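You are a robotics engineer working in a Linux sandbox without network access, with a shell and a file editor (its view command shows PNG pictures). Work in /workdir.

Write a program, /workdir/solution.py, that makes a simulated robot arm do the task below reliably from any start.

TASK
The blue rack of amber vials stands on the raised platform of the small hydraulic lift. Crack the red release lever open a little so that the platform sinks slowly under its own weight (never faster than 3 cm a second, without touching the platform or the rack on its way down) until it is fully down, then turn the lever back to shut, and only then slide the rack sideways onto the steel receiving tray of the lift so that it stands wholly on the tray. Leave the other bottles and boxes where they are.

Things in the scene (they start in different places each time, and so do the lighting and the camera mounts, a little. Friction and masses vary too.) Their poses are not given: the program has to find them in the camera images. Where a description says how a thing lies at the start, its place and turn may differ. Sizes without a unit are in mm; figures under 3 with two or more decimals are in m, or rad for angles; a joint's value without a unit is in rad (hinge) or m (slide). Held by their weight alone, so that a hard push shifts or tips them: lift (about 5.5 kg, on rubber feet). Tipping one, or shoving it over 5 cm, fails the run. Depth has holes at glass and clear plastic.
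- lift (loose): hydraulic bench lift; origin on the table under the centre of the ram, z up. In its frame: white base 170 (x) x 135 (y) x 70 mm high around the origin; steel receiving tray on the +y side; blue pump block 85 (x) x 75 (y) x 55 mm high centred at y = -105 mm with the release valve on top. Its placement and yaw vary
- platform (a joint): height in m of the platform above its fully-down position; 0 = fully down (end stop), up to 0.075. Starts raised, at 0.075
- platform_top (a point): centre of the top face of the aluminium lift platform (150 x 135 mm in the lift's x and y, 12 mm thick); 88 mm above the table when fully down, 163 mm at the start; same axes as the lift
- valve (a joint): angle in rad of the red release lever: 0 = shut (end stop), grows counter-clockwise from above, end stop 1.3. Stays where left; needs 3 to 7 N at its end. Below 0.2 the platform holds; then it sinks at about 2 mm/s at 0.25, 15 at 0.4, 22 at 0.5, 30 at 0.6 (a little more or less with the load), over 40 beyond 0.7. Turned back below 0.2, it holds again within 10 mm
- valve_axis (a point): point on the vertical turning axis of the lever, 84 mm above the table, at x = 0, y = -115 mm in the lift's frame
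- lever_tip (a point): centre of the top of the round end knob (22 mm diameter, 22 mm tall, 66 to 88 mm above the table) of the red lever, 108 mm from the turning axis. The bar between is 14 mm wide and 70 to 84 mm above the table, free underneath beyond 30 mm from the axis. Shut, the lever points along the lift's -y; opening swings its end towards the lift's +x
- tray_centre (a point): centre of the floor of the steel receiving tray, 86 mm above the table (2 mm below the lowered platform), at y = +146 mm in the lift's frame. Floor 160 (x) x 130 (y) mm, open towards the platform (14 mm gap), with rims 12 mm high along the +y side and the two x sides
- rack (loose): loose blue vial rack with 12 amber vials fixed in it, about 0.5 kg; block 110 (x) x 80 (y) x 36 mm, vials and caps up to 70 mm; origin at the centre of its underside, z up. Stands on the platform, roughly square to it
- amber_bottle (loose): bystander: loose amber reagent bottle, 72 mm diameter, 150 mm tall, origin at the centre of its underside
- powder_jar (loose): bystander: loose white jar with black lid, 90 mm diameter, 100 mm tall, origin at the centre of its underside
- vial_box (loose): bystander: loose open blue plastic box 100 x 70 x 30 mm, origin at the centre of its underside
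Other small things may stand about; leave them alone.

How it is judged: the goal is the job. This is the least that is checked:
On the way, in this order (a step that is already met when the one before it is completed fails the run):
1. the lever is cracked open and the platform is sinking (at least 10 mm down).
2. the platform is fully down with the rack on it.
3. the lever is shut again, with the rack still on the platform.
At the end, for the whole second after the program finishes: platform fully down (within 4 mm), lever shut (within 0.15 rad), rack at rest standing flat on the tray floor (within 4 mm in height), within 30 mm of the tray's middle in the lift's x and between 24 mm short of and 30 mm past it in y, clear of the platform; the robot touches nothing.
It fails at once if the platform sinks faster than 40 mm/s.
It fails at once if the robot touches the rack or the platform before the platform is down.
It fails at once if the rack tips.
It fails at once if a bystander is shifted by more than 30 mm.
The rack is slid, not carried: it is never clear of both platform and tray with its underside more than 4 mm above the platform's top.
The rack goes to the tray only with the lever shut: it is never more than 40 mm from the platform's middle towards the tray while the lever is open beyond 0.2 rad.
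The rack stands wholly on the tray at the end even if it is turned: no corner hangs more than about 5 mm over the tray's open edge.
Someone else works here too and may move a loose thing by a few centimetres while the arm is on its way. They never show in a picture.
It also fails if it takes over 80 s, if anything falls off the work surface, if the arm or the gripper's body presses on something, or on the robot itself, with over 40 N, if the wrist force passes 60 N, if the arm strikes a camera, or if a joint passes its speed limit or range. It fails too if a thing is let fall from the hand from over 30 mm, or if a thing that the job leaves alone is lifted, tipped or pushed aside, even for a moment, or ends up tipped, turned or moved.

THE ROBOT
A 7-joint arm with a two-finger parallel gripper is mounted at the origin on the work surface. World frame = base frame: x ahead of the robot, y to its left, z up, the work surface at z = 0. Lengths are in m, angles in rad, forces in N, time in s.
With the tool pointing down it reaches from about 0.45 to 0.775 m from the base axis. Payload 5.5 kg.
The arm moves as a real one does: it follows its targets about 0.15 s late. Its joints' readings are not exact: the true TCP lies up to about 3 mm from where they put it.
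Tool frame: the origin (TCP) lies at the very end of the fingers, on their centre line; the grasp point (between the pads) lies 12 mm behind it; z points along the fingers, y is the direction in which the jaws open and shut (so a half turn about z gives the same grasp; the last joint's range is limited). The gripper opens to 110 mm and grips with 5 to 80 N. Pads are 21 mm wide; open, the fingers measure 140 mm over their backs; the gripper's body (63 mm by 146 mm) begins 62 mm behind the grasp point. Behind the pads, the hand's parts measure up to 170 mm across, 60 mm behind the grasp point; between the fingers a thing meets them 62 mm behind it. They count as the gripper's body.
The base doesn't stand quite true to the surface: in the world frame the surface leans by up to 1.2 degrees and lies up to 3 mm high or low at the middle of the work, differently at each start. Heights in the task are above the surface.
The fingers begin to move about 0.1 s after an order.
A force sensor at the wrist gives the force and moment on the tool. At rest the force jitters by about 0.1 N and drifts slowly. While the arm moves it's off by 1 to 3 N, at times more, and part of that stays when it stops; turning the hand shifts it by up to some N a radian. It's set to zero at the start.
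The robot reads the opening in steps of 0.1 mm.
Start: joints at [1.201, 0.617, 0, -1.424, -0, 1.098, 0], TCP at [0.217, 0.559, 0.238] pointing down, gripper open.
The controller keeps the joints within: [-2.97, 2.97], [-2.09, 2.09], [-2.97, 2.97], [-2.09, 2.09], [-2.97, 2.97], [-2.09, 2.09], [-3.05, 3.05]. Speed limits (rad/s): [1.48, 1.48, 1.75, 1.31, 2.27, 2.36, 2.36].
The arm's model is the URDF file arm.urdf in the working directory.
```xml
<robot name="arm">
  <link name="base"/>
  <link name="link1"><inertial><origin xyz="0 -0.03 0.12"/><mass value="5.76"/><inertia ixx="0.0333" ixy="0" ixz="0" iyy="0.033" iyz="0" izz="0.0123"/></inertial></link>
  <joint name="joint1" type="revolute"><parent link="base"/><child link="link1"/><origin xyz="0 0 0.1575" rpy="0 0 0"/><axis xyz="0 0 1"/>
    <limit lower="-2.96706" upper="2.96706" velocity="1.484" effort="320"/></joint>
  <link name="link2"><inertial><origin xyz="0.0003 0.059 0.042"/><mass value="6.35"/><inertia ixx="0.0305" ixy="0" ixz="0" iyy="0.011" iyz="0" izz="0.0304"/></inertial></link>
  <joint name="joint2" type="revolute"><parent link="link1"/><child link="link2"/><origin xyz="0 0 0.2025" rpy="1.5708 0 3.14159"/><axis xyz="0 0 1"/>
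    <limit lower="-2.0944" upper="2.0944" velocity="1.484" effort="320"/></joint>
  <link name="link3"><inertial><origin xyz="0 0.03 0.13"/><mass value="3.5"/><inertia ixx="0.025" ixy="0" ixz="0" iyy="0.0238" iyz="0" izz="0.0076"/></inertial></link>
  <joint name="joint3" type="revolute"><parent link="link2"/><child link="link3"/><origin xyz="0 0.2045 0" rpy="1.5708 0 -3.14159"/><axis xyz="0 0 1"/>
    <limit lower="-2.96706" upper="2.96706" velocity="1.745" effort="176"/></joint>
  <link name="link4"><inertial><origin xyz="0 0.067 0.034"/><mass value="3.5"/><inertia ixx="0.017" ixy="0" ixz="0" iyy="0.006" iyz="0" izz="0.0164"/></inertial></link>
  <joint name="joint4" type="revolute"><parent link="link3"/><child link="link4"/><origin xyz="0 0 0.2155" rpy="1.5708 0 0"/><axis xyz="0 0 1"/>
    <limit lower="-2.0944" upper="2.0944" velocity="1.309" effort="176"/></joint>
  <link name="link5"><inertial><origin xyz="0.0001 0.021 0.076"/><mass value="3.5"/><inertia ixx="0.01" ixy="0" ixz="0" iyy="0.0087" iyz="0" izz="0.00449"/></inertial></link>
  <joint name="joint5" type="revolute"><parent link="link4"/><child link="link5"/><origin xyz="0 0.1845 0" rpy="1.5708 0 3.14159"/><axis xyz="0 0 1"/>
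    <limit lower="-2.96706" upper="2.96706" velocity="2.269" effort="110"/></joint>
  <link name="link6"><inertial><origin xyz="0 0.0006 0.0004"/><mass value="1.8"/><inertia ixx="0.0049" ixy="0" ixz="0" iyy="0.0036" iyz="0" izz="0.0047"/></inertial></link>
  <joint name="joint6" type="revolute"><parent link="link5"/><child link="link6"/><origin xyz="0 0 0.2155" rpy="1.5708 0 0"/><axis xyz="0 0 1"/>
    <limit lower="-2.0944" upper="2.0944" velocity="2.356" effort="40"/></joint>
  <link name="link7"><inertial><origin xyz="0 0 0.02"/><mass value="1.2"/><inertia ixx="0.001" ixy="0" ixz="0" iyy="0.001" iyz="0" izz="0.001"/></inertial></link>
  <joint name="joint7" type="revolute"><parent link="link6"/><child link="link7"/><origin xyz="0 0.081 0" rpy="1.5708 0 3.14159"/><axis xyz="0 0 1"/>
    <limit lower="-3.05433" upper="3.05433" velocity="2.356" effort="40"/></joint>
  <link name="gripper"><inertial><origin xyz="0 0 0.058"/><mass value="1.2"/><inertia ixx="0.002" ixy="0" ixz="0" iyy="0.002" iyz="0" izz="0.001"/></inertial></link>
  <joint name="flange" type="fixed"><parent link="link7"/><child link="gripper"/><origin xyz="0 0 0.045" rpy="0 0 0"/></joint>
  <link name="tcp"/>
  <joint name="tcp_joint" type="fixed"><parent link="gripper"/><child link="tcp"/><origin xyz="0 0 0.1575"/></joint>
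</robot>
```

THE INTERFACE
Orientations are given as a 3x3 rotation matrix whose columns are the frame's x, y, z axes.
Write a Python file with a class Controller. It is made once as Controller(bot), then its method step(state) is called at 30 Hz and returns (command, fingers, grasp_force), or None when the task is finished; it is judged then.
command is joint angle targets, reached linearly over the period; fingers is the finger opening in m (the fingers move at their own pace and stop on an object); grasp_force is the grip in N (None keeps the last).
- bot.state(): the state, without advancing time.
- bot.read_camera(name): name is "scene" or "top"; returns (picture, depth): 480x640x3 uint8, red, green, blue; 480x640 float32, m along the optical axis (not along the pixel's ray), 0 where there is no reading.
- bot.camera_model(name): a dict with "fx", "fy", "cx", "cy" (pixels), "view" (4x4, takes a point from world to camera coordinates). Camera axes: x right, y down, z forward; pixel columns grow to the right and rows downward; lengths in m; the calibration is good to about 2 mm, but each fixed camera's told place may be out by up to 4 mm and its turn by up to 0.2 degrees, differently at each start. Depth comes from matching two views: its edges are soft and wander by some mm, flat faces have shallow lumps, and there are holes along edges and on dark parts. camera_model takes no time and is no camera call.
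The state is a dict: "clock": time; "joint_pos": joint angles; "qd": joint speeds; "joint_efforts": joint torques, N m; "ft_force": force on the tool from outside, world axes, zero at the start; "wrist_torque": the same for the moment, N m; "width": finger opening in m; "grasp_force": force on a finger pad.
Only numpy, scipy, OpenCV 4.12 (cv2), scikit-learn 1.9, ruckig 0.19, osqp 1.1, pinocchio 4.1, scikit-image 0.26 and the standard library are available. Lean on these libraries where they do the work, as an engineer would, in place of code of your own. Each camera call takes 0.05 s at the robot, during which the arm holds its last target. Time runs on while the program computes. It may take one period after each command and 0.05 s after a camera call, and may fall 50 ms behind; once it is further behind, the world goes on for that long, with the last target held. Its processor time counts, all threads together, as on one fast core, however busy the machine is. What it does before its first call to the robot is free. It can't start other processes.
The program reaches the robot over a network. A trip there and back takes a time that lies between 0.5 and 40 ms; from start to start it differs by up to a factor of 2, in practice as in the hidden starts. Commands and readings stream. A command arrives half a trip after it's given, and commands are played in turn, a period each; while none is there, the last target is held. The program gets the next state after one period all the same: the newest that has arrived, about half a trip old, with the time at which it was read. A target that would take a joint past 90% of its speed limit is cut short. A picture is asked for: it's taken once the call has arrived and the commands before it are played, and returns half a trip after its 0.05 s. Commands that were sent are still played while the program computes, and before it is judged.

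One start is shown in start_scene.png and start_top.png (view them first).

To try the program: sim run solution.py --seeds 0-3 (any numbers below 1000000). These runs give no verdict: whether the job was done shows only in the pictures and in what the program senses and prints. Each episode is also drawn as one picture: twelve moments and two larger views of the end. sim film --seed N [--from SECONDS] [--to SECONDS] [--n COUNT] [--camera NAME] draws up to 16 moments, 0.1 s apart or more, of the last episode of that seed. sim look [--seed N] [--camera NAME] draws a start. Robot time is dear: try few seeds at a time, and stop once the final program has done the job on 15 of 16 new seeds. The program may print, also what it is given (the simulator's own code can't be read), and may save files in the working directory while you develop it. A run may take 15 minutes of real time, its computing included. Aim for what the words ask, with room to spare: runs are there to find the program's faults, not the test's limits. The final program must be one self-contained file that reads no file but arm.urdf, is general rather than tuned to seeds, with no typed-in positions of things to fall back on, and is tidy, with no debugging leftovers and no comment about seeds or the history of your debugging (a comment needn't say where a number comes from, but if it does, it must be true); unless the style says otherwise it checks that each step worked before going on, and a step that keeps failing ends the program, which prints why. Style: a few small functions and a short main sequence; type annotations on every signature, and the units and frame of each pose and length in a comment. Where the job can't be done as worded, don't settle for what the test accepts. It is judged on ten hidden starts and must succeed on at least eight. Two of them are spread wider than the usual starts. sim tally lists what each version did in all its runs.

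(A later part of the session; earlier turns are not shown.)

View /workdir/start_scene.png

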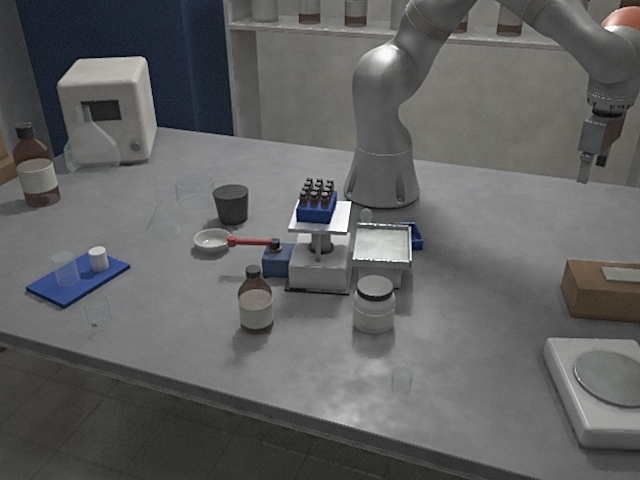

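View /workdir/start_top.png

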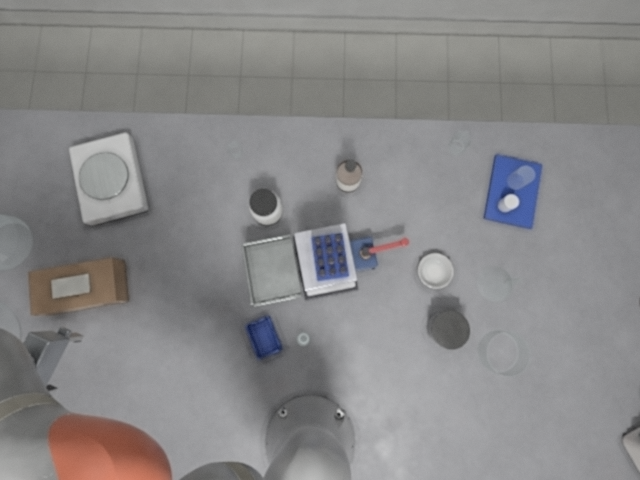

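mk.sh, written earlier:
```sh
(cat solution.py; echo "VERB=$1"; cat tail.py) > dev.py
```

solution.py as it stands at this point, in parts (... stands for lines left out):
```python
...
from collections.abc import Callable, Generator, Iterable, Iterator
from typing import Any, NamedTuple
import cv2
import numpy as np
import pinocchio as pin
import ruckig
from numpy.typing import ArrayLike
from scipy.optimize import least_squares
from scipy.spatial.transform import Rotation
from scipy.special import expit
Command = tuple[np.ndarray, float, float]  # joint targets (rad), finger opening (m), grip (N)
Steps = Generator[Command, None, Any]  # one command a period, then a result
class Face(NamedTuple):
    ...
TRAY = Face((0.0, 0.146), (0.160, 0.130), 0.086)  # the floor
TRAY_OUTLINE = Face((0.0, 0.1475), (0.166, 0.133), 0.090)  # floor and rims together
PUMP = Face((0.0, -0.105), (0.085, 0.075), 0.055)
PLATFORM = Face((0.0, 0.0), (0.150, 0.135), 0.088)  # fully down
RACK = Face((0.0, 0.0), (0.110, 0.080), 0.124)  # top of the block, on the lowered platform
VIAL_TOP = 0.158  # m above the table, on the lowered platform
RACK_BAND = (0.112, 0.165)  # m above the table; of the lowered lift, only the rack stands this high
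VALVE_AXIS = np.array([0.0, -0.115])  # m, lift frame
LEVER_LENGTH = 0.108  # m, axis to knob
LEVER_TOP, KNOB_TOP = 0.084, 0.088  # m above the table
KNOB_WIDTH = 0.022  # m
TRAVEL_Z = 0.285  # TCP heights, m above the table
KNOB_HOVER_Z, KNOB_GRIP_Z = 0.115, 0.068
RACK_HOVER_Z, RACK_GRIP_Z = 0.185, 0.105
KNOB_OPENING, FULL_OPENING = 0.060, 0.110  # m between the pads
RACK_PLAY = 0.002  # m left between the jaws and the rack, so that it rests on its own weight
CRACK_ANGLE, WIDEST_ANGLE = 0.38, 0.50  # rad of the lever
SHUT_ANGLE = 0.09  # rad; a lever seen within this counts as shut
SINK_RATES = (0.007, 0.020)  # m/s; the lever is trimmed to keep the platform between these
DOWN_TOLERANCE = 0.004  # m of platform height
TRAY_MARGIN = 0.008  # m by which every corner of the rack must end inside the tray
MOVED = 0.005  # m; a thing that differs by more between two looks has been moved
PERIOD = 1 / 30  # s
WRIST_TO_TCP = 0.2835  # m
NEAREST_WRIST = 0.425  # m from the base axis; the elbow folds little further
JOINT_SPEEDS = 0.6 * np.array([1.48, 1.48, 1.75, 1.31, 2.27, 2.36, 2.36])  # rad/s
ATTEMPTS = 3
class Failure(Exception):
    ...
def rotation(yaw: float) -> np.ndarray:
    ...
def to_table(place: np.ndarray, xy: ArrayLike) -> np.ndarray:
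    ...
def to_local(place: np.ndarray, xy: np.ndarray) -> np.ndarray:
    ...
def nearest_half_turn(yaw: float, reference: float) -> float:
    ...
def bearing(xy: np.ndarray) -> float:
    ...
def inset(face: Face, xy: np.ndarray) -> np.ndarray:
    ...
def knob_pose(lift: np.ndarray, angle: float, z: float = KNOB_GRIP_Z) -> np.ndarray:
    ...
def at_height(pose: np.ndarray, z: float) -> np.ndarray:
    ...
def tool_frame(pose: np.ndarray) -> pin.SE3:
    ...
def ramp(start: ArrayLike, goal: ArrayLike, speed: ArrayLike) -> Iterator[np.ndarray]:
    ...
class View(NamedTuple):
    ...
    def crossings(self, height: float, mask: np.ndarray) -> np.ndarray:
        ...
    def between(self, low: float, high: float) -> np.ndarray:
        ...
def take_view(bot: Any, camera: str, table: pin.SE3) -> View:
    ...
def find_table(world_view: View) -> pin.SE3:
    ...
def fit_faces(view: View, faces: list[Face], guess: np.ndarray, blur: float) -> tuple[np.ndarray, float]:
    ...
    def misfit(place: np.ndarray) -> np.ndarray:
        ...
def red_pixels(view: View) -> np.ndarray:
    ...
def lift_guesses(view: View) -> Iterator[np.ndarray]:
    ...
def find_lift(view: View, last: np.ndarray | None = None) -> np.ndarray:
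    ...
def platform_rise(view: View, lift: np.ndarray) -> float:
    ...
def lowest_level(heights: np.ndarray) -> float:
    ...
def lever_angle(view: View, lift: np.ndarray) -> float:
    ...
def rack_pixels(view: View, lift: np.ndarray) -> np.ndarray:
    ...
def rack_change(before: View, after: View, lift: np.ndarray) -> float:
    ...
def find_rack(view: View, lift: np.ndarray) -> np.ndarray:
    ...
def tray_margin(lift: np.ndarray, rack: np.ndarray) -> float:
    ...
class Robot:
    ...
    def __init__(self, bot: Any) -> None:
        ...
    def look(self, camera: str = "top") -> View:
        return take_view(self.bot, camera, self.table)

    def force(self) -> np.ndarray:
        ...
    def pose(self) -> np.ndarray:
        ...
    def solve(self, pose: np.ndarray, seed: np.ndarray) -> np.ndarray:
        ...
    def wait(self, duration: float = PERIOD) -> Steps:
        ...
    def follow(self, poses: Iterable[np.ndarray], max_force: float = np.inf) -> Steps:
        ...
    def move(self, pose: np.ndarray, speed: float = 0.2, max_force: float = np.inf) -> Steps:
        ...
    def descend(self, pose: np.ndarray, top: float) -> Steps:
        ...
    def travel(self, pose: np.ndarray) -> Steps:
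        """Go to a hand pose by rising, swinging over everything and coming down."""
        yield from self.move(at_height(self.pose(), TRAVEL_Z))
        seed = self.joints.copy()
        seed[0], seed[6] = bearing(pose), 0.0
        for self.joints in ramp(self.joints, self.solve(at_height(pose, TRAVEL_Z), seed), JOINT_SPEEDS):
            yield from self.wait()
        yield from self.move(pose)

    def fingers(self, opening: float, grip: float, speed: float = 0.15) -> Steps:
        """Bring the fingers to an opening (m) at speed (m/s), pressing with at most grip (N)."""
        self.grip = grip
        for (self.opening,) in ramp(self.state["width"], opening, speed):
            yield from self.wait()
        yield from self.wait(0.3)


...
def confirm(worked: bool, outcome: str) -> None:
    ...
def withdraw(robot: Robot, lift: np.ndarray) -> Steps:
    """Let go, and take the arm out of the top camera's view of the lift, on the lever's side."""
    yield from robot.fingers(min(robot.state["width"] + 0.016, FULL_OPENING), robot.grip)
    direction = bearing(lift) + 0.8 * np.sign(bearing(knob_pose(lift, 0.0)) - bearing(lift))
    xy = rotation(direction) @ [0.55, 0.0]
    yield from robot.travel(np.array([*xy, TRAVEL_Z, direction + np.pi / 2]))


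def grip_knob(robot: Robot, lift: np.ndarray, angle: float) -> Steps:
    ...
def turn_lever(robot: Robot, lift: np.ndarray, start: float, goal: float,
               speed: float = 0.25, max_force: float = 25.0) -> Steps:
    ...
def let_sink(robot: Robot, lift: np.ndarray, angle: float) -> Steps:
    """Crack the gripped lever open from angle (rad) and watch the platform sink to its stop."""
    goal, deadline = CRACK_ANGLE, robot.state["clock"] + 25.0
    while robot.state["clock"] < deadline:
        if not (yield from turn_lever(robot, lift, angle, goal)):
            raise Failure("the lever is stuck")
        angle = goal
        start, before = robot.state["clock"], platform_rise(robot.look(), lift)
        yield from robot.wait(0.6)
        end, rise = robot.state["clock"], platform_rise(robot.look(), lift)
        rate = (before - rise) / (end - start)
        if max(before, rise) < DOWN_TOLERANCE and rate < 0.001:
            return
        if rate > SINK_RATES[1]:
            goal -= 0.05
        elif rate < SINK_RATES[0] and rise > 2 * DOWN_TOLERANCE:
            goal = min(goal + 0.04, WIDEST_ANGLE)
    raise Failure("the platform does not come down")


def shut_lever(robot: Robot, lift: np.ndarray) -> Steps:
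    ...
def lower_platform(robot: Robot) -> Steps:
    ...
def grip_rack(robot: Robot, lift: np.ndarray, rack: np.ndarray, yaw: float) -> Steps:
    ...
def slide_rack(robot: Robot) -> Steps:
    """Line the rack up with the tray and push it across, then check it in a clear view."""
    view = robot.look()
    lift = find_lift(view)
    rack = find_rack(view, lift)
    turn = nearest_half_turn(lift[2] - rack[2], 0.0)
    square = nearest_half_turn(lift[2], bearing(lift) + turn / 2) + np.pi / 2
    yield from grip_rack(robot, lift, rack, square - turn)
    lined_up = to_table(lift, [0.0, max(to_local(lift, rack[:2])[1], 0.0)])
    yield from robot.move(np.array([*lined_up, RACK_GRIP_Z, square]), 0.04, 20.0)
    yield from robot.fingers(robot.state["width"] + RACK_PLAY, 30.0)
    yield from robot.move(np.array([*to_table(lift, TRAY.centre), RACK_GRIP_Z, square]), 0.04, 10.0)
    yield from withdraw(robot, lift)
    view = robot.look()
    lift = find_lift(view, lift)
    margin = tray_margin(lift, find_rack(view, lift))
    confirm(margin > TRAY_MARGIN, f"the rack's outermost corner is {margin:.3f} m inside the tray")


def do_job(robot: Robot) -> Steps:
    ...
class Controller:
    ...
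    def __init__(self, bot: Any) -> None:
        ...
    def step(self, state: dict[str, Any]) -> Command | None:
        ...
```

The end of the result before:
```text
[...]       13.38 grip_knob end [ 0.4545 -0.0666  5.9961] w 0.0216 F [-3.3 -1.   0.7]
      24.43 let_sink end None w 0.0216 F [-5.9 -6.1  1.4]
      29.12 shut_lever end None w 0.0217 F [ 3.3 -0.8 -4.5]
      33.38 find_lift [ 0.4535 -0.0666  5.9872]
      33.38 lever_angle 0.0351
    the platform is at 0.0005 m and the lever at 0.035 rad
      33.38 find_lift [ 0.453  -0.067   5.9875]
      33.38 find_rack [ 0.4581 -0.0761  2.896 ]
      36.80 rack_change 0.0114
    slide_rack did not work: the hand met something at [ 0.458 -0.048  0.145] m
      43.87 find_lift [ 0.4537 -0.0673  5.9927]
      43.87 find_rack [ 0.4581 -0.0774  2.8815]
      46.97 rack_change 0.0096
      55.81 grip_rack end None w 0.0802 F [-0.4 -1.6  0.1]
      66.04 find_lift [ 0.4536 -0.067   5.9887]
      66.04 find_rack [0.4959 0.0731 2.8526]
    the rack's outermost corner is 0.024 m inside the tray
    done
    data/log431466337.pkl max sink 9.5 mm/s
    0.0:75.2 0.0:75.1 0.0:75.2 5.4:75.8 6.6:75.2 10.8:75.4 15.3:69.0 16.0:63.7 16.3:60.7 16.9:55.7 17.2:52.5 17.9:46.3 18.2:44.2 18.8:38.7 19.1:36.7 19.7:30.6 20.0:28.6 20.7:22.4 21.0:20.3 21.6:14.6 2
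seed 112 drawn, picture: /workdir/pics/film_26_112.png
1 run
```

```bash
cd /workdir; set -e; python - <<'E'
s=open('solution.py').read()
def rep(a,b):
    global s
    assert s.count(a)==1,a
    s=s.replace(a,b)
rep('''        for self.joints in ramp(self.joints, self.solve(at_height(pose, TRAVEL_Z), seed), JOINT_SPEEDS):
''','''        for joints in ramp(self.joints, self.solve(at_height(pose, TRAVEL_Z), seed), JOINT_SPEEDS):
            self.joints = joints
''')
rep('''        for (self.opening,) in ramp(self.state["width"], opening, speed):
''','''        for (width,) in ramp(self.state["width"], opening, speed):
            self.opening = width
''')
rep('''-> View:
        return take_view''','''-> View:
        """A fresh view in the table frame."""
        return take_view''')
rep('''goal, deadline = CRACK_ANGLE, robot''','''goal, fastest, deadline = CRACK_ANGLE, 0.0, robot''')
rep('''        if max(before, rise) < DOWN_TOLERANCE and rate < 0.001:
''','''        fastest = max(fastest, rate)
        if max(before, rise) < DOWN_TOLERANCE and rate < 0.001:
            print(f"the platform sank at up to {fastest:.3f} m/s")
''')
rep("    xy = rotation(direction) @ [0.55, 0.0]\n","    xy = rotation(direction) @ [0.55, 0.0]  # m, table frame\n")
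rep('''    turn = nearest_half_turn(lift[2] - rack[2], 0.0)
''','''    turn = nearest_half_turn(lift[2] - rack[2], 0.0)  # rad that squares the rack with the tray
''')
rep('''turn / 2) + np.pi / 2
''','''turn / 2) + np.pi / 2  # jaws along the slide
''')
open('solution.py','w').write(s)
E
sed -n '1,66p;295,560p' solution.py; sim run solution.py --seeds 1000-1007
```

```text
"""Lower the hydraulic lift with its release lever, shut the lever, slide the rack onto the tray.

Units are m, rad, s and N throughout. Frames:
  world: the robot's base frame.
  table: the world frame tilted and shifted so that the measured work surface is z = 0.
  lift:  on the table under the ram, z up, +y towards the tray.
A "place" is (x, y, yaw) and a hand "pose" is (x, y, z, yaw) of the TCP, both in the table frame
unless said otherwise. The hand points down; its yaw is the direction in which the jaws move.
"""
from collections.abc import Callable, Generator, Iterable, Iterator
from typing import Any, NamedTuple

import cv2
import numpy as np
import pinocchio as pin
import ruckig
from numpy.typing import ArrayLike
from scipy.optimize import least_squares
from scipy.spatial.transform import Rotation
from scipy.special import expit

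Command = tuple[np.ndarray, float, float]  # joint targets (rad), finger opening (m), grip (N)
Steps = Generator[Command, None, Any]  # one command a period, then a result


class Face(NamedTuple):
    """A level rectangle: centre and size (m, its owner's frame), height (m above the table)."""
    centre: tuple[float, float]
    size: tuple[float, float]
    height: float


TRAY = Face((0.0, 0.146), (0.160, 0.130), 0.086)  # the floor
TRAY_OUTLINE = Face((0.0, 0.1475), (0.166, 0.133), 0.090)  # floor and rims together
PUMP = Face((0.0, -0.105), (0.085, 0.075), 0.055)
PLATFORM = Face((0.0, 0.0), (0.150, 0.135), 0.088)  # fully down
RACK = Face((0.0, 0.0), (0.110, 0.080), 0.124)  # top of the block, on the lowered platform
VIAL_TOP = 0.158  # m above the table, on the lowered platform
RACK_BAND = (0.112, 0.165)  # m above the table; of the lowered lift, only the rack stands this high
VALVE_AXIS = np.array([0.0, -0.115])  # m, lift frame
LEVER_LENGTH = 0.108  # m, axis to knob
LEVER_TOP, KNOB_TOP = 0.084, 0.088  # m above the table
KNOB_WIDTH = 0.022  # m

TRAVEL_Z = 0.285  # TCP heights, m above the table
KNOB_HOVER_Z, KNOB_GRIP_Z = 0.115, 0.068
RACK_HOVER_Z, RACK_GRIP_Z = 0.185, 0.105
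KNOB_OPENING, FULL_OPENING = 0.060, 0.110  # m between the pads
RACK_PLAY = 0.002  # m left between the jaws and the rack, so that it rests on its own weight

CRACK_ANGLE, WIDEST_ANGLE = 0.38, 0.50  # rad of the lever
SHUT_ANGLE = 0.09  # rad; a lever seen within this counts as shut
SINK_RATES = (0.007, 0.020)  # m/s; the lever is trimmed to keep the platform between these
DOWN_TOLERANCE = 0.004  # m of platform height
TRAY_MARGIN = 0.008  # m by which every corner of the rack must end inside the tray
MOVED = 0.005  # m; a thing that differs by more between two looks has been moved

PERIOD = 1 / 30  # s
WRIST_TO_TCP = 0.2835  # m
NEAREST_WRIST = 0.425  # m from the base axis; the elbow folds little further
JOINT_SPEEDS = 0.6 * np.array([1.48, 1.48, 1.75, 1.31, 2.27, 2.36, 2.36])  # rad/s
ATTEMPTS = 3


class Failure(Exception):
    """A step did not work; the message says why."""
    """The arm, its gripper and the cameras, as seen from the table frame."""

    def __init__(self, bot: Any) -> None:
        self.model = pin.buildModelFromUrdf("arm.urdf")
        self.data = self.model.createData()
        self.tcp = self.model.getFrameId("tcp")
        self.bot = bot
        self.state = bot.state()
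        self.table = pin.SE3.Identity()  # the table frame in the world frame, once measured
        self.joints = np.array(self.state["joint_pos"])  # rad, as last ordered
        self.opening, self.grip = FULL_OPENING, 5.0  # m and N, as last ordered

    def look(self, camera: str = "top") -> View:
        """A fresh view in the table frame."""
        return take_view(self.bot, camera, self.table)

    def force(self) -> np.ndarray:
        """Force (N, table frame) on the tool."""
        return self.table.rotation.T @ self.state["ft_force"]

    def pose(self) -> np.ndarray:
        """The hand pose last ordered."""
        pin.framesForwardKinematics(self.model, self.data, self.joints)
        hand = self.table.actInv(self.data.oMf[self.tcp])
        return np.array([*hand.translation, bearing(hand.rotation[:, 1])])

    def solve(self, pose: np.ndarray, seed: np.ndarray) -> np.ndarray:
        """Joint angles (rad) near seed for a hand pose; joint 3 is held, which keeps the elbow up."""
        goal, joints = self.table * tool_frame(pose), seed.copy()
        limit = self.model.upperPositionLimit - 0.02
        for _ in range(100):
            pin.framesForwardKinematics(self.model, self.data, joints)
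            error = pin.log6(self.data.oMf[self.tcp].actInv(goal)).vector
            if np.linalg.norm(error) < 1e-5:
                return joints
            jacobian = pin.computeFrameJacobian(self.model, self.data, joints, self.tcp)
            jacobian[:, 2] = 0.0
            change = np.linalg.lstsq(jacobian, error, rcond=1e-4)[0]
            joints = np.clip(joints + change * min(1.0, 0.2 / np.abs(change).max()), -limit, limit)
        raise Failure(f"the point {pose[:3].round(3)} m is out of reach")

    def wait(self, duration: float = PERIOD) -> Steps:
        """Send the present orders for a duration (s)."""
        for _ in range(round(duration / PERIOD)):
            yield self.joints, self.opening, self.grip

    def follow(self, poses: Iterable[np.ndarray], max_force: float = np.inf) -> Steps:
        """Pass through hand poses; stop and return False if the force changes by over max_force (N)."""
        before = self.force()
        for pose in poses:
            if np.linalg.norm(self.force() - before) > max_force:
                self.joints = np.array(self.state["joint_pos"])
                yield from self.wait(0.3)
                return False
            self.joints = self.solve(pose, self.joints)
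            yield from self.wait()
        yield from self.wait(0.2)
        return True

    def move(self, pose: np.ndarray, speed: float = 0.2, max_force: float = np.inf) -> Steps:
        """Go straight to a hand pose at speed (m/s); fail on meeting over max_force (N)."""
        start = self.pose()
        start[3] = np.unwrap([pose[3], start[3]])[1]
        if not (yield from self.follow(ramp(start, pose, [speed, speed, speed, 0.6]), max_force)):
            raise Failure(f"the hand met something at {self.pose()[:3].round(3)} m")

    def descend(self, pose: np.ndarray, top: float) -> Steps:
        """Come down to a hand pose beside a thing of height top (m), slowly enough to stop on it."""
        yield from self.move(at_height(pose, top + 0.009))
        yield from self.move(pose, 0.011, 4.0)

    def travel(self, pose: np.ndarray) -> Steps:
        """Go to a hand pose by rising, swinging over everything and coming down."""
        yield from self.move(at_height(self.pose(), TRAVEL_Z))
        seed = self.joints.copy()
        seed[0], seed[6] = bearing(pose), 0.0
        for joints in ramp(self.joints, self.solve(at_height(pose, TRAVEL_Z), seed), JOINT_SPEEDS):
            self.joints = joints
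            yield from self.wait()
        yield from self.move(pose)

    def fingers(self, opening: float, grip: float, speed: float = 0.15) -> Steps:
        """Bring the fingers to an opening (m) at speed (m/s), pressing with at most grip (N)."""
        self.grip = grip
        for (width,) in ramp(self.state["width"], opening, speed):
            self.opening = width
            yield from self.wait()
        yield from self.wait(0.3)


# ---------------------------------------------------------------- the job

def confirm(worked: bool, outcome: str) -> None:
    """Report a step's outcome, as a failure if it is not the one wanted."""
    if not worked:
        raise Failure(outcome)
    print(outcome)


def withdraw(robot: Robot, lift: np.ndarray) -> Steps:
    """Let go, and take the arm out of the top camera's view of the lift, on the lever's side."""
    yield from robot.fingers(min(robot.state["width"] + 0.016, FULL_OPENING), robot.grip)
    direction = bearing(lift) + 0.8 * np.sign(bearing(knob_pose(lift, 0.0)) - bearing(lift))
    xy = rotation(direction) @ [0.55, 0.0]  # m, table frame
    yield from robot.travel(np.array([*xy, TRAVEL_Z, direction + np.pi / 2]))


def grip_knob(robot: Robot, lift: np.ndarray, angle: float) -> Steps:
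    """Grip the knob of the lever at angle (rad); return the lift's place, corrected by touch."""
    robot.opening = KNOB_OPENING
    yield from robot.travel(knob_pose(lift, angle, KNOB_HOVER_Z))
    for _ in range(ATTEMPTS):
        lift = find_lift(robot.look(), lift)
        hover = knob_pose(lift, angle, KNOB_HOVER_Z)
        if np.linalg.norm((hover - robot.pose())[:3]) < MOVED:
            break
        yield from robot.move(hover)
    else:
        raise Failure("the lift keeps moving")
    yield from robot.descend(knob_pose(lift, angle), KNOB_TOP)
    if np.linalg.norm((knob_pose(find_lift(robot.look(), lift), angle) - robot.pose())[:2]) > 2 * MOVED:
        raise Failure("the lift was moved while the arm was on its way")
    untouched = robot.force()
    yield from robot.fingers(KNOB_WIDTH - 0.008, 5.0, 0.045)
    # A finger that meets the knob early stalls the jaws: give way to it by half the slack.
    jaws = rotation(robot.pose()[3])[:, 0]
    slack = max(robot.state["width"] - KNOB_WIDTH, 0.0)
    lift = lift + [*(jaws * np.sign((robot.force() - untouched)[:2] @ jaws) * slack / 2), 0.0]
    yield from robot.move(knob_pose(lift, angle), 0.02, 20.0)
    robot.grip = 12.0
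    yield from robot.wait(0.3)
    if abs(robot.state["width"] - KNOB_WIDTH) > 0.004:
        raise Failure(f"the fingers closed to {robot.state['width']:.3f} m, not on the knob")
    return lift


def turn_lever(robot: Robot, lift: np.ndarray, start: float, goal: float,
               speed: float = 0.25, max_force: float = 25.0) -> Steps:
    """Turn the gripped lever between two angles (rad) at speed (rad/s); False if it resists."""
    poses = (knob_pose(lift, angle) for (angle,) in ramp(start, goal, speed))
    return (yield from robot.follow(poses, max_force))


def let_sink(robot: Robot, lift: np.ndarray, angle: float) -> Steps:
    """Crack the gripped lever open from angle (rad) and watch the platform sink to its stop."""
    goal, fastest, deadline = CRACK_ANGLE, 0.0, robot.state["clock"] + 25.0
    while robot.state["clock"] < deadline:
        if not (yield from turn_lever(robot, lift, angle, goal)):
            raise Failure("the lever is stuck")
        angle = goal
        start, before = robot.state["clock"], platform_rise(robot.look(), lift)
        yield from robot.wait(0.6)
        end, rise = robot.state["clock"], platform_rise(robot.look(), lift)
        rate = (before - rise) / (end - start)
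        fastest = max(fastest, rate)
        if max(before, rise) < DOWN_TOLERANCE and rate < 0.001:
            print(f"the platform sank at up to {fastest:.3f} m/s")
            return
        if rate > SINK_RATES[1]:
            goal -= 0.05
        elif rate < SINK_RATES[0] and rise > 2 * DOWN_TOLERANCE:
            goal = min(goal + 0.04, WIDEST_ANGLE)
    raise Failure("the platform does not come down")


def shut_lever(robot: Robot, lift: np.ndarray) -> Steps:
    """Turn the gripped lever back, the last part slowly until its end stop is felt."""
    angle = bearing(to_local(lift, robot.pose()[:2]) - VALVE_AXIS) + np.pi / 2
    nearly_shut = min(angle, 0.12)
    if (yield from turn_lever(robot, lift, angle, nearly_shut)):
        yield from turn_lever(robot, lift, nearly_shut, -0.10, 0.05, 5.0)


def lower_platform(robot: Robot) -> Steps:
    """Let the platform down and shut the lever, then check both in a clear view."""
    view = robot.look()
    lift = find_lift(view)
    raised, angle = platform_rise(view, lift) > DOWN_TOLERANCE, lever_angle(view, lift)
    lift = yield from grip_knob(robot, lift, angle)
    try:
        if raised:
            yield from let_sink(robot, lift, angle)
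    except Failure:
        yield from shut_lever(robot, lift)
        raise
    yield from shut_lever(robot, lift)
    yield from withdraw(robot, lift)
    view = robot.look()
    lift = find_lift(view, lift)
    rise, angle = platform_rise(view, lift), lever_angle(view, lift)
    confirm(rise < DOWN_TOLERANCE and angle < SHUT_ANGLE,
            f"the platform is at {rise:.4f} m and the lever at {angle:.3f} rad")


def grip_rack(robot: Robot, lift: np.ndarray, rack: np.ndarray, yaw: float) -> Steps:
    """Grip the rack across its short side with the jaws along yaw (rad)."""
    before = robot.look("scene")
    robot.opening = FULL_OPENING
    yield from robot.travel(np.array([*rack[:2], RACK_HOVER_Z, yaw]))
    # The hand now hides the rack from above, but the scene camera still sees it.
    if rack_change(before, robot.look("scene"), lift) > 0.10:
        raise Failure("the rack was moved while the arm was on its way")
    yield from robot.descend(np.array([*rack[:2], RACK_GRIP_Z, yaw]), VIAL_TOP)
    yield from robot.fingers(RACK.size[1] - 0.008, 15.0, 0.045)
    if abs(robot.state["width"] - RACK.size[1]) > 0.004:
        raise Failure(f"the fingers closed to {robot.state['width']:.3f} m, not on the rack")


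def slide_rack(robot: Robot) -> Steps:
    """Line the rack up with the tray and push it across, then check it in a clear view."""
    view = robot.look()
    lift = find_lift(view)
    rack = find_rack(view, lift)
    turn = nearest_half_turn(lift[2] - rack[2], 0.0)  # rad that squares the rack with the tray
    square = nearest_half_turn(lift[2], bearing(lift) + turn / 2) + np.pi / 2  # jaws along the slide
    yield from grip_rack(robot, lift, rack, square - turn)
    lined_up = to_table(lift, [0.0, max(to_local(lift, rack[:2])[1], 0.0)])
    yield from robot.move(np.array([*lined_up, RACK_GRIP_Z, square]), 0.04, 20.0)
    yield from robot.fingers(robot.state["width"] + RACK_PLAY, 30.0)
    yield from robot.move(np.array([*to_table(lift, TRAY.centre), RACK_GRIP_Z, square]), 0.04, 10.0)
    yield from withdraw(robot, lift)
    view = robot.look()
    lift = find_lift(view, lift)
    margin = tray_margin(lift, find_rack(view, lift))
    confirm(margin > TRAY_MARGIN, f"the rack's outermost corner is {margin:.3f} m inside the tray")


def do_job(robot: Robot) -> Steps:
    """The main sequence; a step that fails is tried again from a fresh look."""
    robot.table = find_table(robot.look())
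    lift = find_lift(robot.look())
    for step in (lower_platform, slide_rack):
        for _ in range(ATTEMPTS):
            try:
                yield from step(robot)
                break
            except Failure as reason:
                print(f"{step.__name__} did not work: {reason}")
                yield from withdraw(robot, lift)
        else:
            raise Failure(f"{step.__name__} failed {ATTEMPTS} times")
    print("done")


class Controller:
    """Plays the job, one command a period."""

    def __init__(self, bot: Any) -> None:
        self.robot = Robot(bot)
        self.job = do_job(self.robot)

    def step(self, state: dict[str, Any]) -> Command | None:
        self.robot.state = state
        try:
            return next(self.job, None)
        except Failure as reason:
            print(f"giving up: {reason}")
            return None
seed 1000: ran (53.97 s, 1.24 s of it while the program computed)
  peaks (forces smoothed over 0.04 s; joint_speed as a share of its limit): {'wrist_N': 12.55, 'joint_speed': 0.6}
  printed:
    the platform sank at up to 0.013 m/s
    the platform is at 0.0011 m and the lever at 0.021 rad
    the rack's outermost corner is 0.022 m inside the tray
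    done
seed 1001: ran (56.66 s, 1.31 s of it while the program computed)
  peaks (forces smoothed over 0.04 s; joint_speed as a share of its limit): {'wrist_N': 15.13, 'joint_speed': 0.6}
  printed:
    the platform sank at up to 0.010 m/s
    the platform is at -0.0004 m and the lever at 0.039 rad
    the rack's outermost corner is 0.020 m inside the tray
    done
seed 1002: ran (57.43 s, 1.14 s of it while the program computed)
  peaks (forces smoothed over 0.04 s; joint_speed as a share of its limit): {'wrist_N': 12.44, 'joint_speed': 0.6}
  printed:
    the platform sank at up to 0.010 m/s
    the platform is at -0.0004 m and the lever at 0.013 rad
    the rack's outermost corner is 0.018 m inside the tray
    done
seed 1003: ran (56.39 s, 1.32 s of it while the program computed)
  peaks (forces smoothed over 0.04 s; joint_speed as a share of its limit): {'wrist_N': 12.5, 'joint_speed': 0.6}
  printed:
    the platform sank at up to 0.009 m/s
    the platform is at 0.0008 m and the lever at 0.006 rad
    the rack's outermost corner is 0.023 m inside the tray
    done
seed 1004: ran (56.36 s, 1.27 s of it while the program computed)
  peaks (forces smoothed over 0.04 s; joint_speed as a share of its limit): {'wrist_N': 16.87, 'joint_speed': 0.6}
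  printed:
    the platform sank at up to 0.009 m/s
    the platform is at -0.0003 m and the lever at 0.016 rad
    the rack's outermost corner is 0.017 m inside the tray
    done
seed 1005: ran (55.01 s, 1.14 s of it while the program computed)
  peaks (forces smoothed over 0.04 s; joint_speed as a share of its limit): {'wrist_N': 19.08, 'joint_speed': 0.6}
  printed:
    the platform sank at up to 0.009 m/s
    the platform is at -0.0000 m and the lever at 0.040 rad
    the rack's outermost corner is 0.018 m inside the tray
    done
seed 1006: ran (54.7 s, 1.27 s of it while the program computed)
  peaks (forces smoothed over 0.04 s; joint_speed as a share of its limit): {'wrist_N': 14.56, 'joint_speed': 0.6}
  printed:
    the platform sank at up to 0.011 m/s
    the platform is at -0.0002 m and the lever at 0.025 rad
    the rack's outermost corner is 0.022 m inside the tray
    done
seed 1007: ran (54.18 s, 1.12 s of it while the program computed)
  peaks (forces smoothed over 0.04 s; joint_speed as a share of its limit): {'wrist_N': 17.37, 'joint_speed': 0.6}
  printed:
    the platform sank at up to 0.010 m/s
    the platform is at 0.0004 m and the lever at 0.051 rad
    the rack's outermost corner is 0.018 m inside the tray
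    done
seed 1000 drawn, picture: /workdir/pics/film_34_1000.png
seed 1001 drawn, picture: /workdir/pics/film_34_1001.png
seed 1002 drawn, picture: /workdir/pics/film_34_1002.png
seed 1003 drawn, picture: /workdir/pics/film_34_1003.png
seed 1004 drawn, picture: /workdir/pics/film_34_1004.png
seed 1005 drawn, picture: /workdir/pics/film_34_1005.png
seed 1006 drawn, picture: /workdir/pics/film_34_1006.png
seed 1007 drawn, picture: /workdir/pics/film_34_1007.png
8 run
```

```bash
cd /workdir; sed -i 's/import Callable, Generator/import Generator/' solution.py; sim run solution.py --seeds 1008-1015 | grep -v '^  printed\|drawn'; python - <<'E'
import cv2,glob,numpy as np
ims=[]
for s in range(1000,1016):
    im=cv2.imread(glob.glob(f'pics/film_*_{s}.png')[0])
    a=im[40:200,70:240]; b=im[490:650,970:1140]
    t=np.hstack([np.vstack([a,b]),im[745:1065,140:440]]).copy();cv2.putText(t,str(s),(175,16),0,.6,(0,255,255),1);ims.append(t)
cv2.imwrite('m.png',np.vstack([np.hstack(ims[k:k+4]) for k in range(0,16,4)]))
E
sim tally
```

View /workdir/m.png

```text
seed 1008: ran (54.74 s, 1.27 s of it while the program computed)
  peaks (forces smoothed over 0.04 s; joint_speed as a share of its limit): {'wrist_N': 10.22, 'joint_speed': 0.6}
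    the platform sank at up to 0.011 m/s
    the platform is at -0.0005 m and the lever at 0.016 rad
    the rack's outermost corner is 0.023 m inside the tray
    done
seed 1009: ran (56.23 s, 1.1 s of it while the program computed)
  peaks (forces smoothed over 0.04 s; joint_speed as a share of its limit): {'wrist_N': 15.53, 'joint_speed': 0.6}
    the platform sank at up to 0.009 m/s
    the platform is at 0.0005 m and the lever at 0.040 rad
    the rack's outermost corner is 0.017 m inside the tray
    done
seed 1010: ran (55.91 s, 1.11 s of it while the program computed)
  peaks (forces smoothed over 0.04 s; joint_speed as a share of its limit): {'wrist_N': 23.35, 'joint_speed': 0.6}
    the platform sank at up to 0.010 m/s
    the platform is at 0.0009 m and the lever at 0.025 rad
    the rack's outermost corner is 0.023 m inside the tray
    done
seed 1011: ran (55.36 s, 1.11 s of it while the program computed)
  peaks (forces smoothed over 0.04 s; joint_speed as a share of its limit): {'wrist_N': 12.55, 'joint_speed': 0.6}
    the platform sank at up to 0.010 m/s
    the platform is at 0.0010 m and the lever at 0.022 rad
    the rack's outermost corner is 0.024 m inside the tray
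    done
seed 1012: ran (54.95 s, 1.25 s of it while the program computed)
  peaks (forces smoothed over 0.04 s; joint_speed as a share of its limit): {'wrist_N': 13.07, 'joint_speed': 0.6}
    the platform sank at up to 0.011 m/s
    the platform is at 0.0002 m and the lever at 0.046 rad
    the rack's outermost corner is 0.020 m inside the tray
    done
seed 1013: ran (55.96 s, 1.27 s of it while the program computed)
  peaks (forces smoothed over 0.04 s; joint_speed as a share of its limit): {'wrist_N': 15.05, 'joint_speed': 0.6}
    the platform sank at up to 0.008 m/s
    the platform is at 0.0010 m and the lever at 0.034 rad
    the rack's outermost corner is 0.022 m inside the tray
    done
seed 1014: ran (53.7 s, 1.26 s of it while the program computed)
  peaks (forces smoothed over 0.04 s; joint_speed as a share of its limit): {'wrist_N': 12.9, 'joint_speed': 0.6}
    the platform sank at up to 0.011 m/s
    the platform is at -0.0002 m and the lever at 0.024 rad
    the rack's outermost corner is 0.023 m inside the tray
    done
seed 1015: ran (55.36 s, 1.11 s of it while the program computed)
  peaks (forces smoothed over 0.04 s; joint_speed as a share of its limit): {'wrist_N': 13.83, 'joint_speed': 0.6}
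    the platform sank at up to 0.010 m/s
    the platform is at 0.0013 m and the lever at 0.027 rad
    the rack's outermost corner is 0.023 m inside the tray
    done
8 run
version 1, grab.py: 12 runs, on seeds 0-11; peak wrist force 0 N, highest fall 0 mm, largest shift of a thing to be left alone 0 mm
version 2, dev.py: 2 runs, on seeds 0,9; peak wrist force 6 N, highest fall 0 mm, largest shift of a thing to be left alone 0 mm
version 3, dev.py: 1 runs, on seeds 9; peak wrist force 14 N, highest fall 0 mm, largest shift of a thing to be left alone 0 mm
version 4, dev.py: 5 runs, on seeds 0-3,7; peak wrist force 15 N, highest fall 0 mm, largest shift of a thing to be left alone 0 mm
version 5, dev.py: 3 runs, on seeds 138,141,157; peak wrist force 14 N, highest fall 0 mm, largest shift of a thing to be left alone 0 mm
version 6, fault.py: 1 runs, on seeds 112; peak wrist force 61 N, highest fall 0 mm, largest shift of a thing to be left alone 0 mm
version 7, fault.py: 1 runs, on seeds 112; peak wrist force 69 N, highest fall 0 mm, largest shift of a thing to be left alone 0 mm
version 8, fault.py: 1 runs, on seeds 112; peak wrist force 39 N, highest fall 0 mm, largest shift of a thing to be left alone 0 mm
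version 9, solution.py: 8 runs, on seeds 1000-1007; peak wrist force 19 N, highest fall 0 mm, largest shift of a thing to be left alone 0 mm
version 10, solution.py as it stands: 8 runs, on seeds 1008-1015; peak wrist force 23 N, highest fall 0 mm, largest shift of a thing to be left alone 0 mm
```

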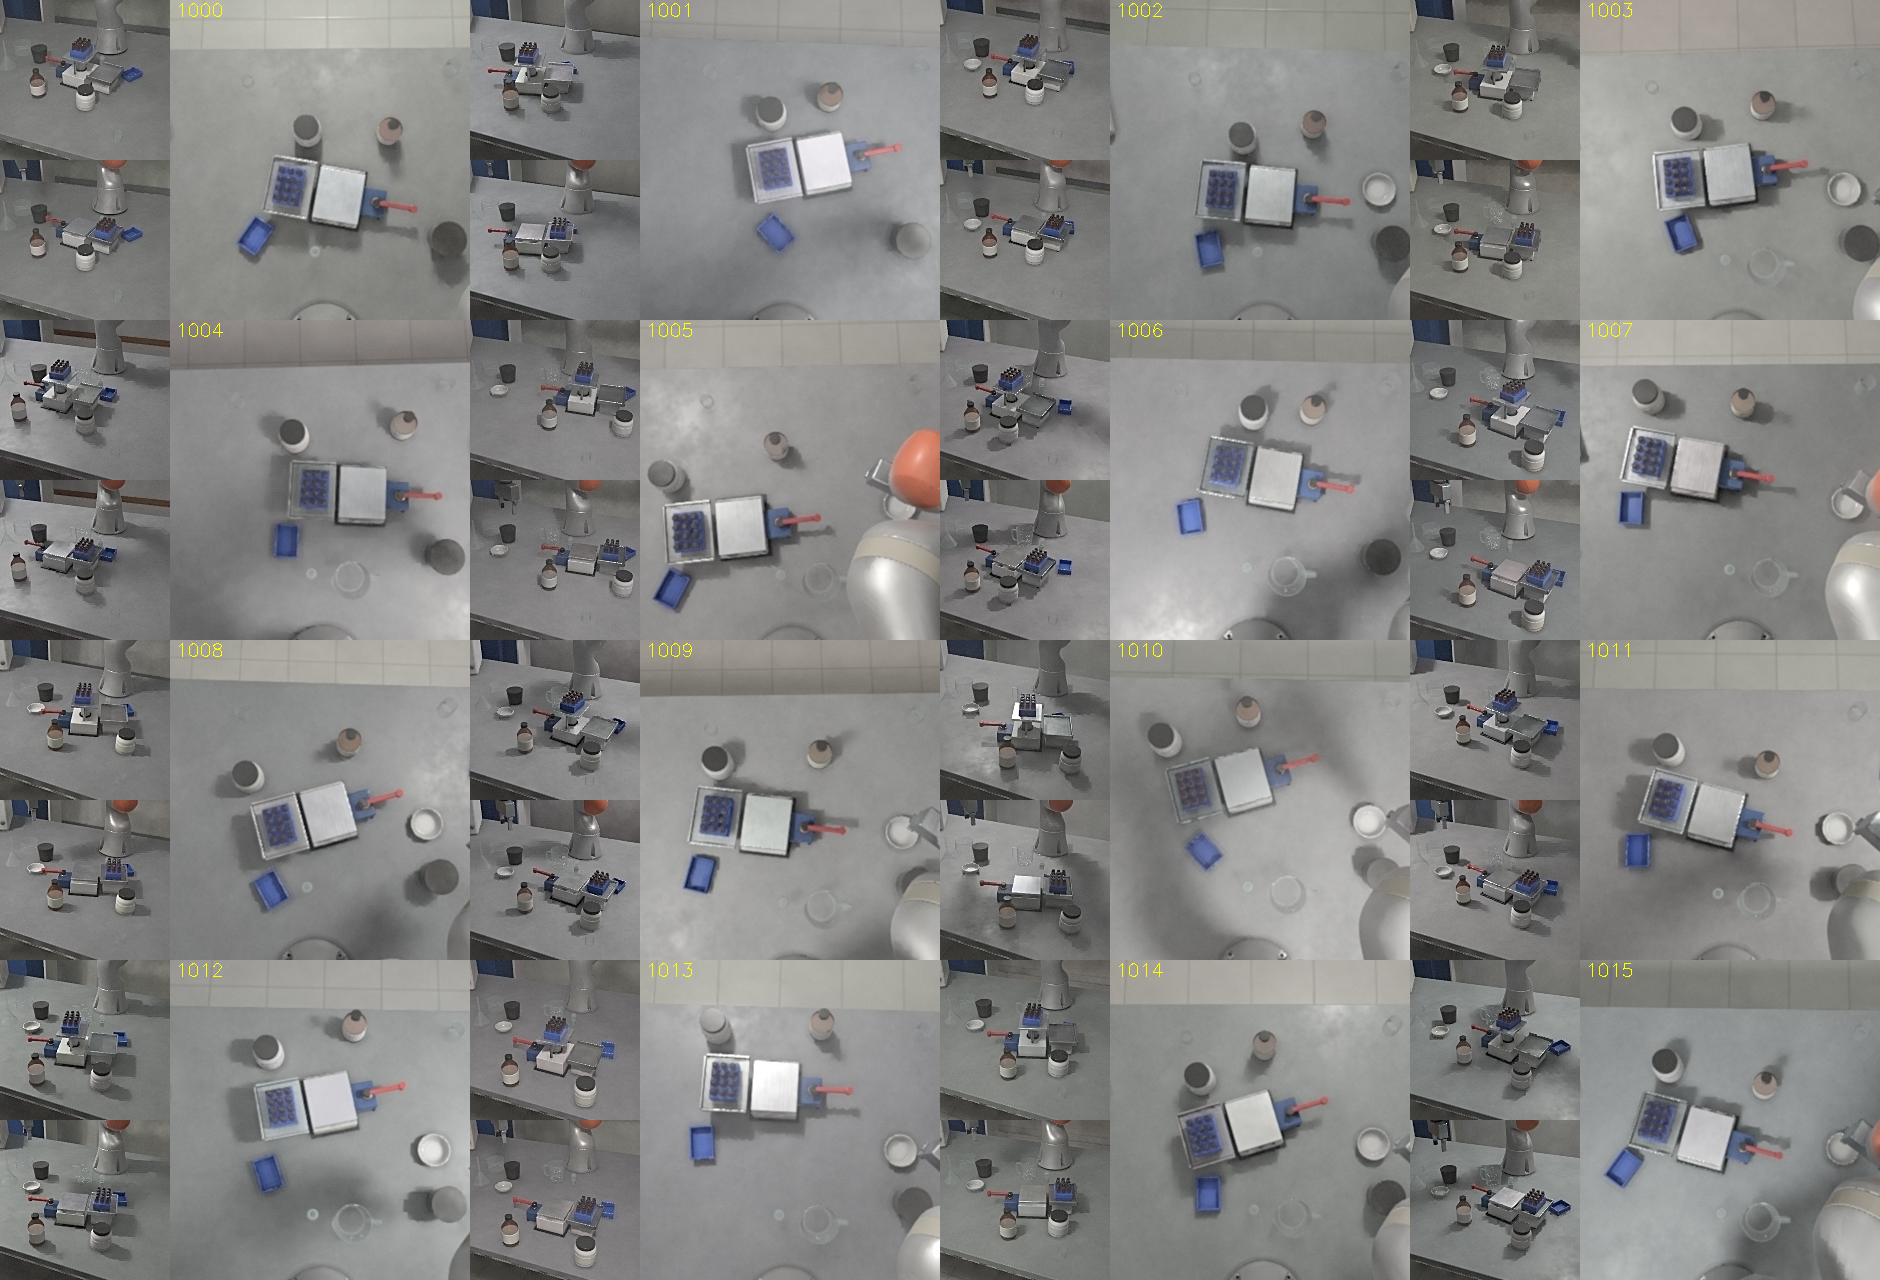

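```bash
cd /workdir; rm -rf data __pycache__ grab.py v.py v2.py off.py ov.py lg.py tail.py mk.sh dev.py fault.py inj.py m.png m_top.png m_scene.png; ls; sim tally | tail -1
```

```text
arm.urdf
pics
solution.py
start_scene.png
start_top.png
version 10, solution.py as it stands: 8 runs, on seeds 1008-1015; peak wrist force 23 N, highest fall 0 mm, largest shift of a thing to be left alone 0 mm
```

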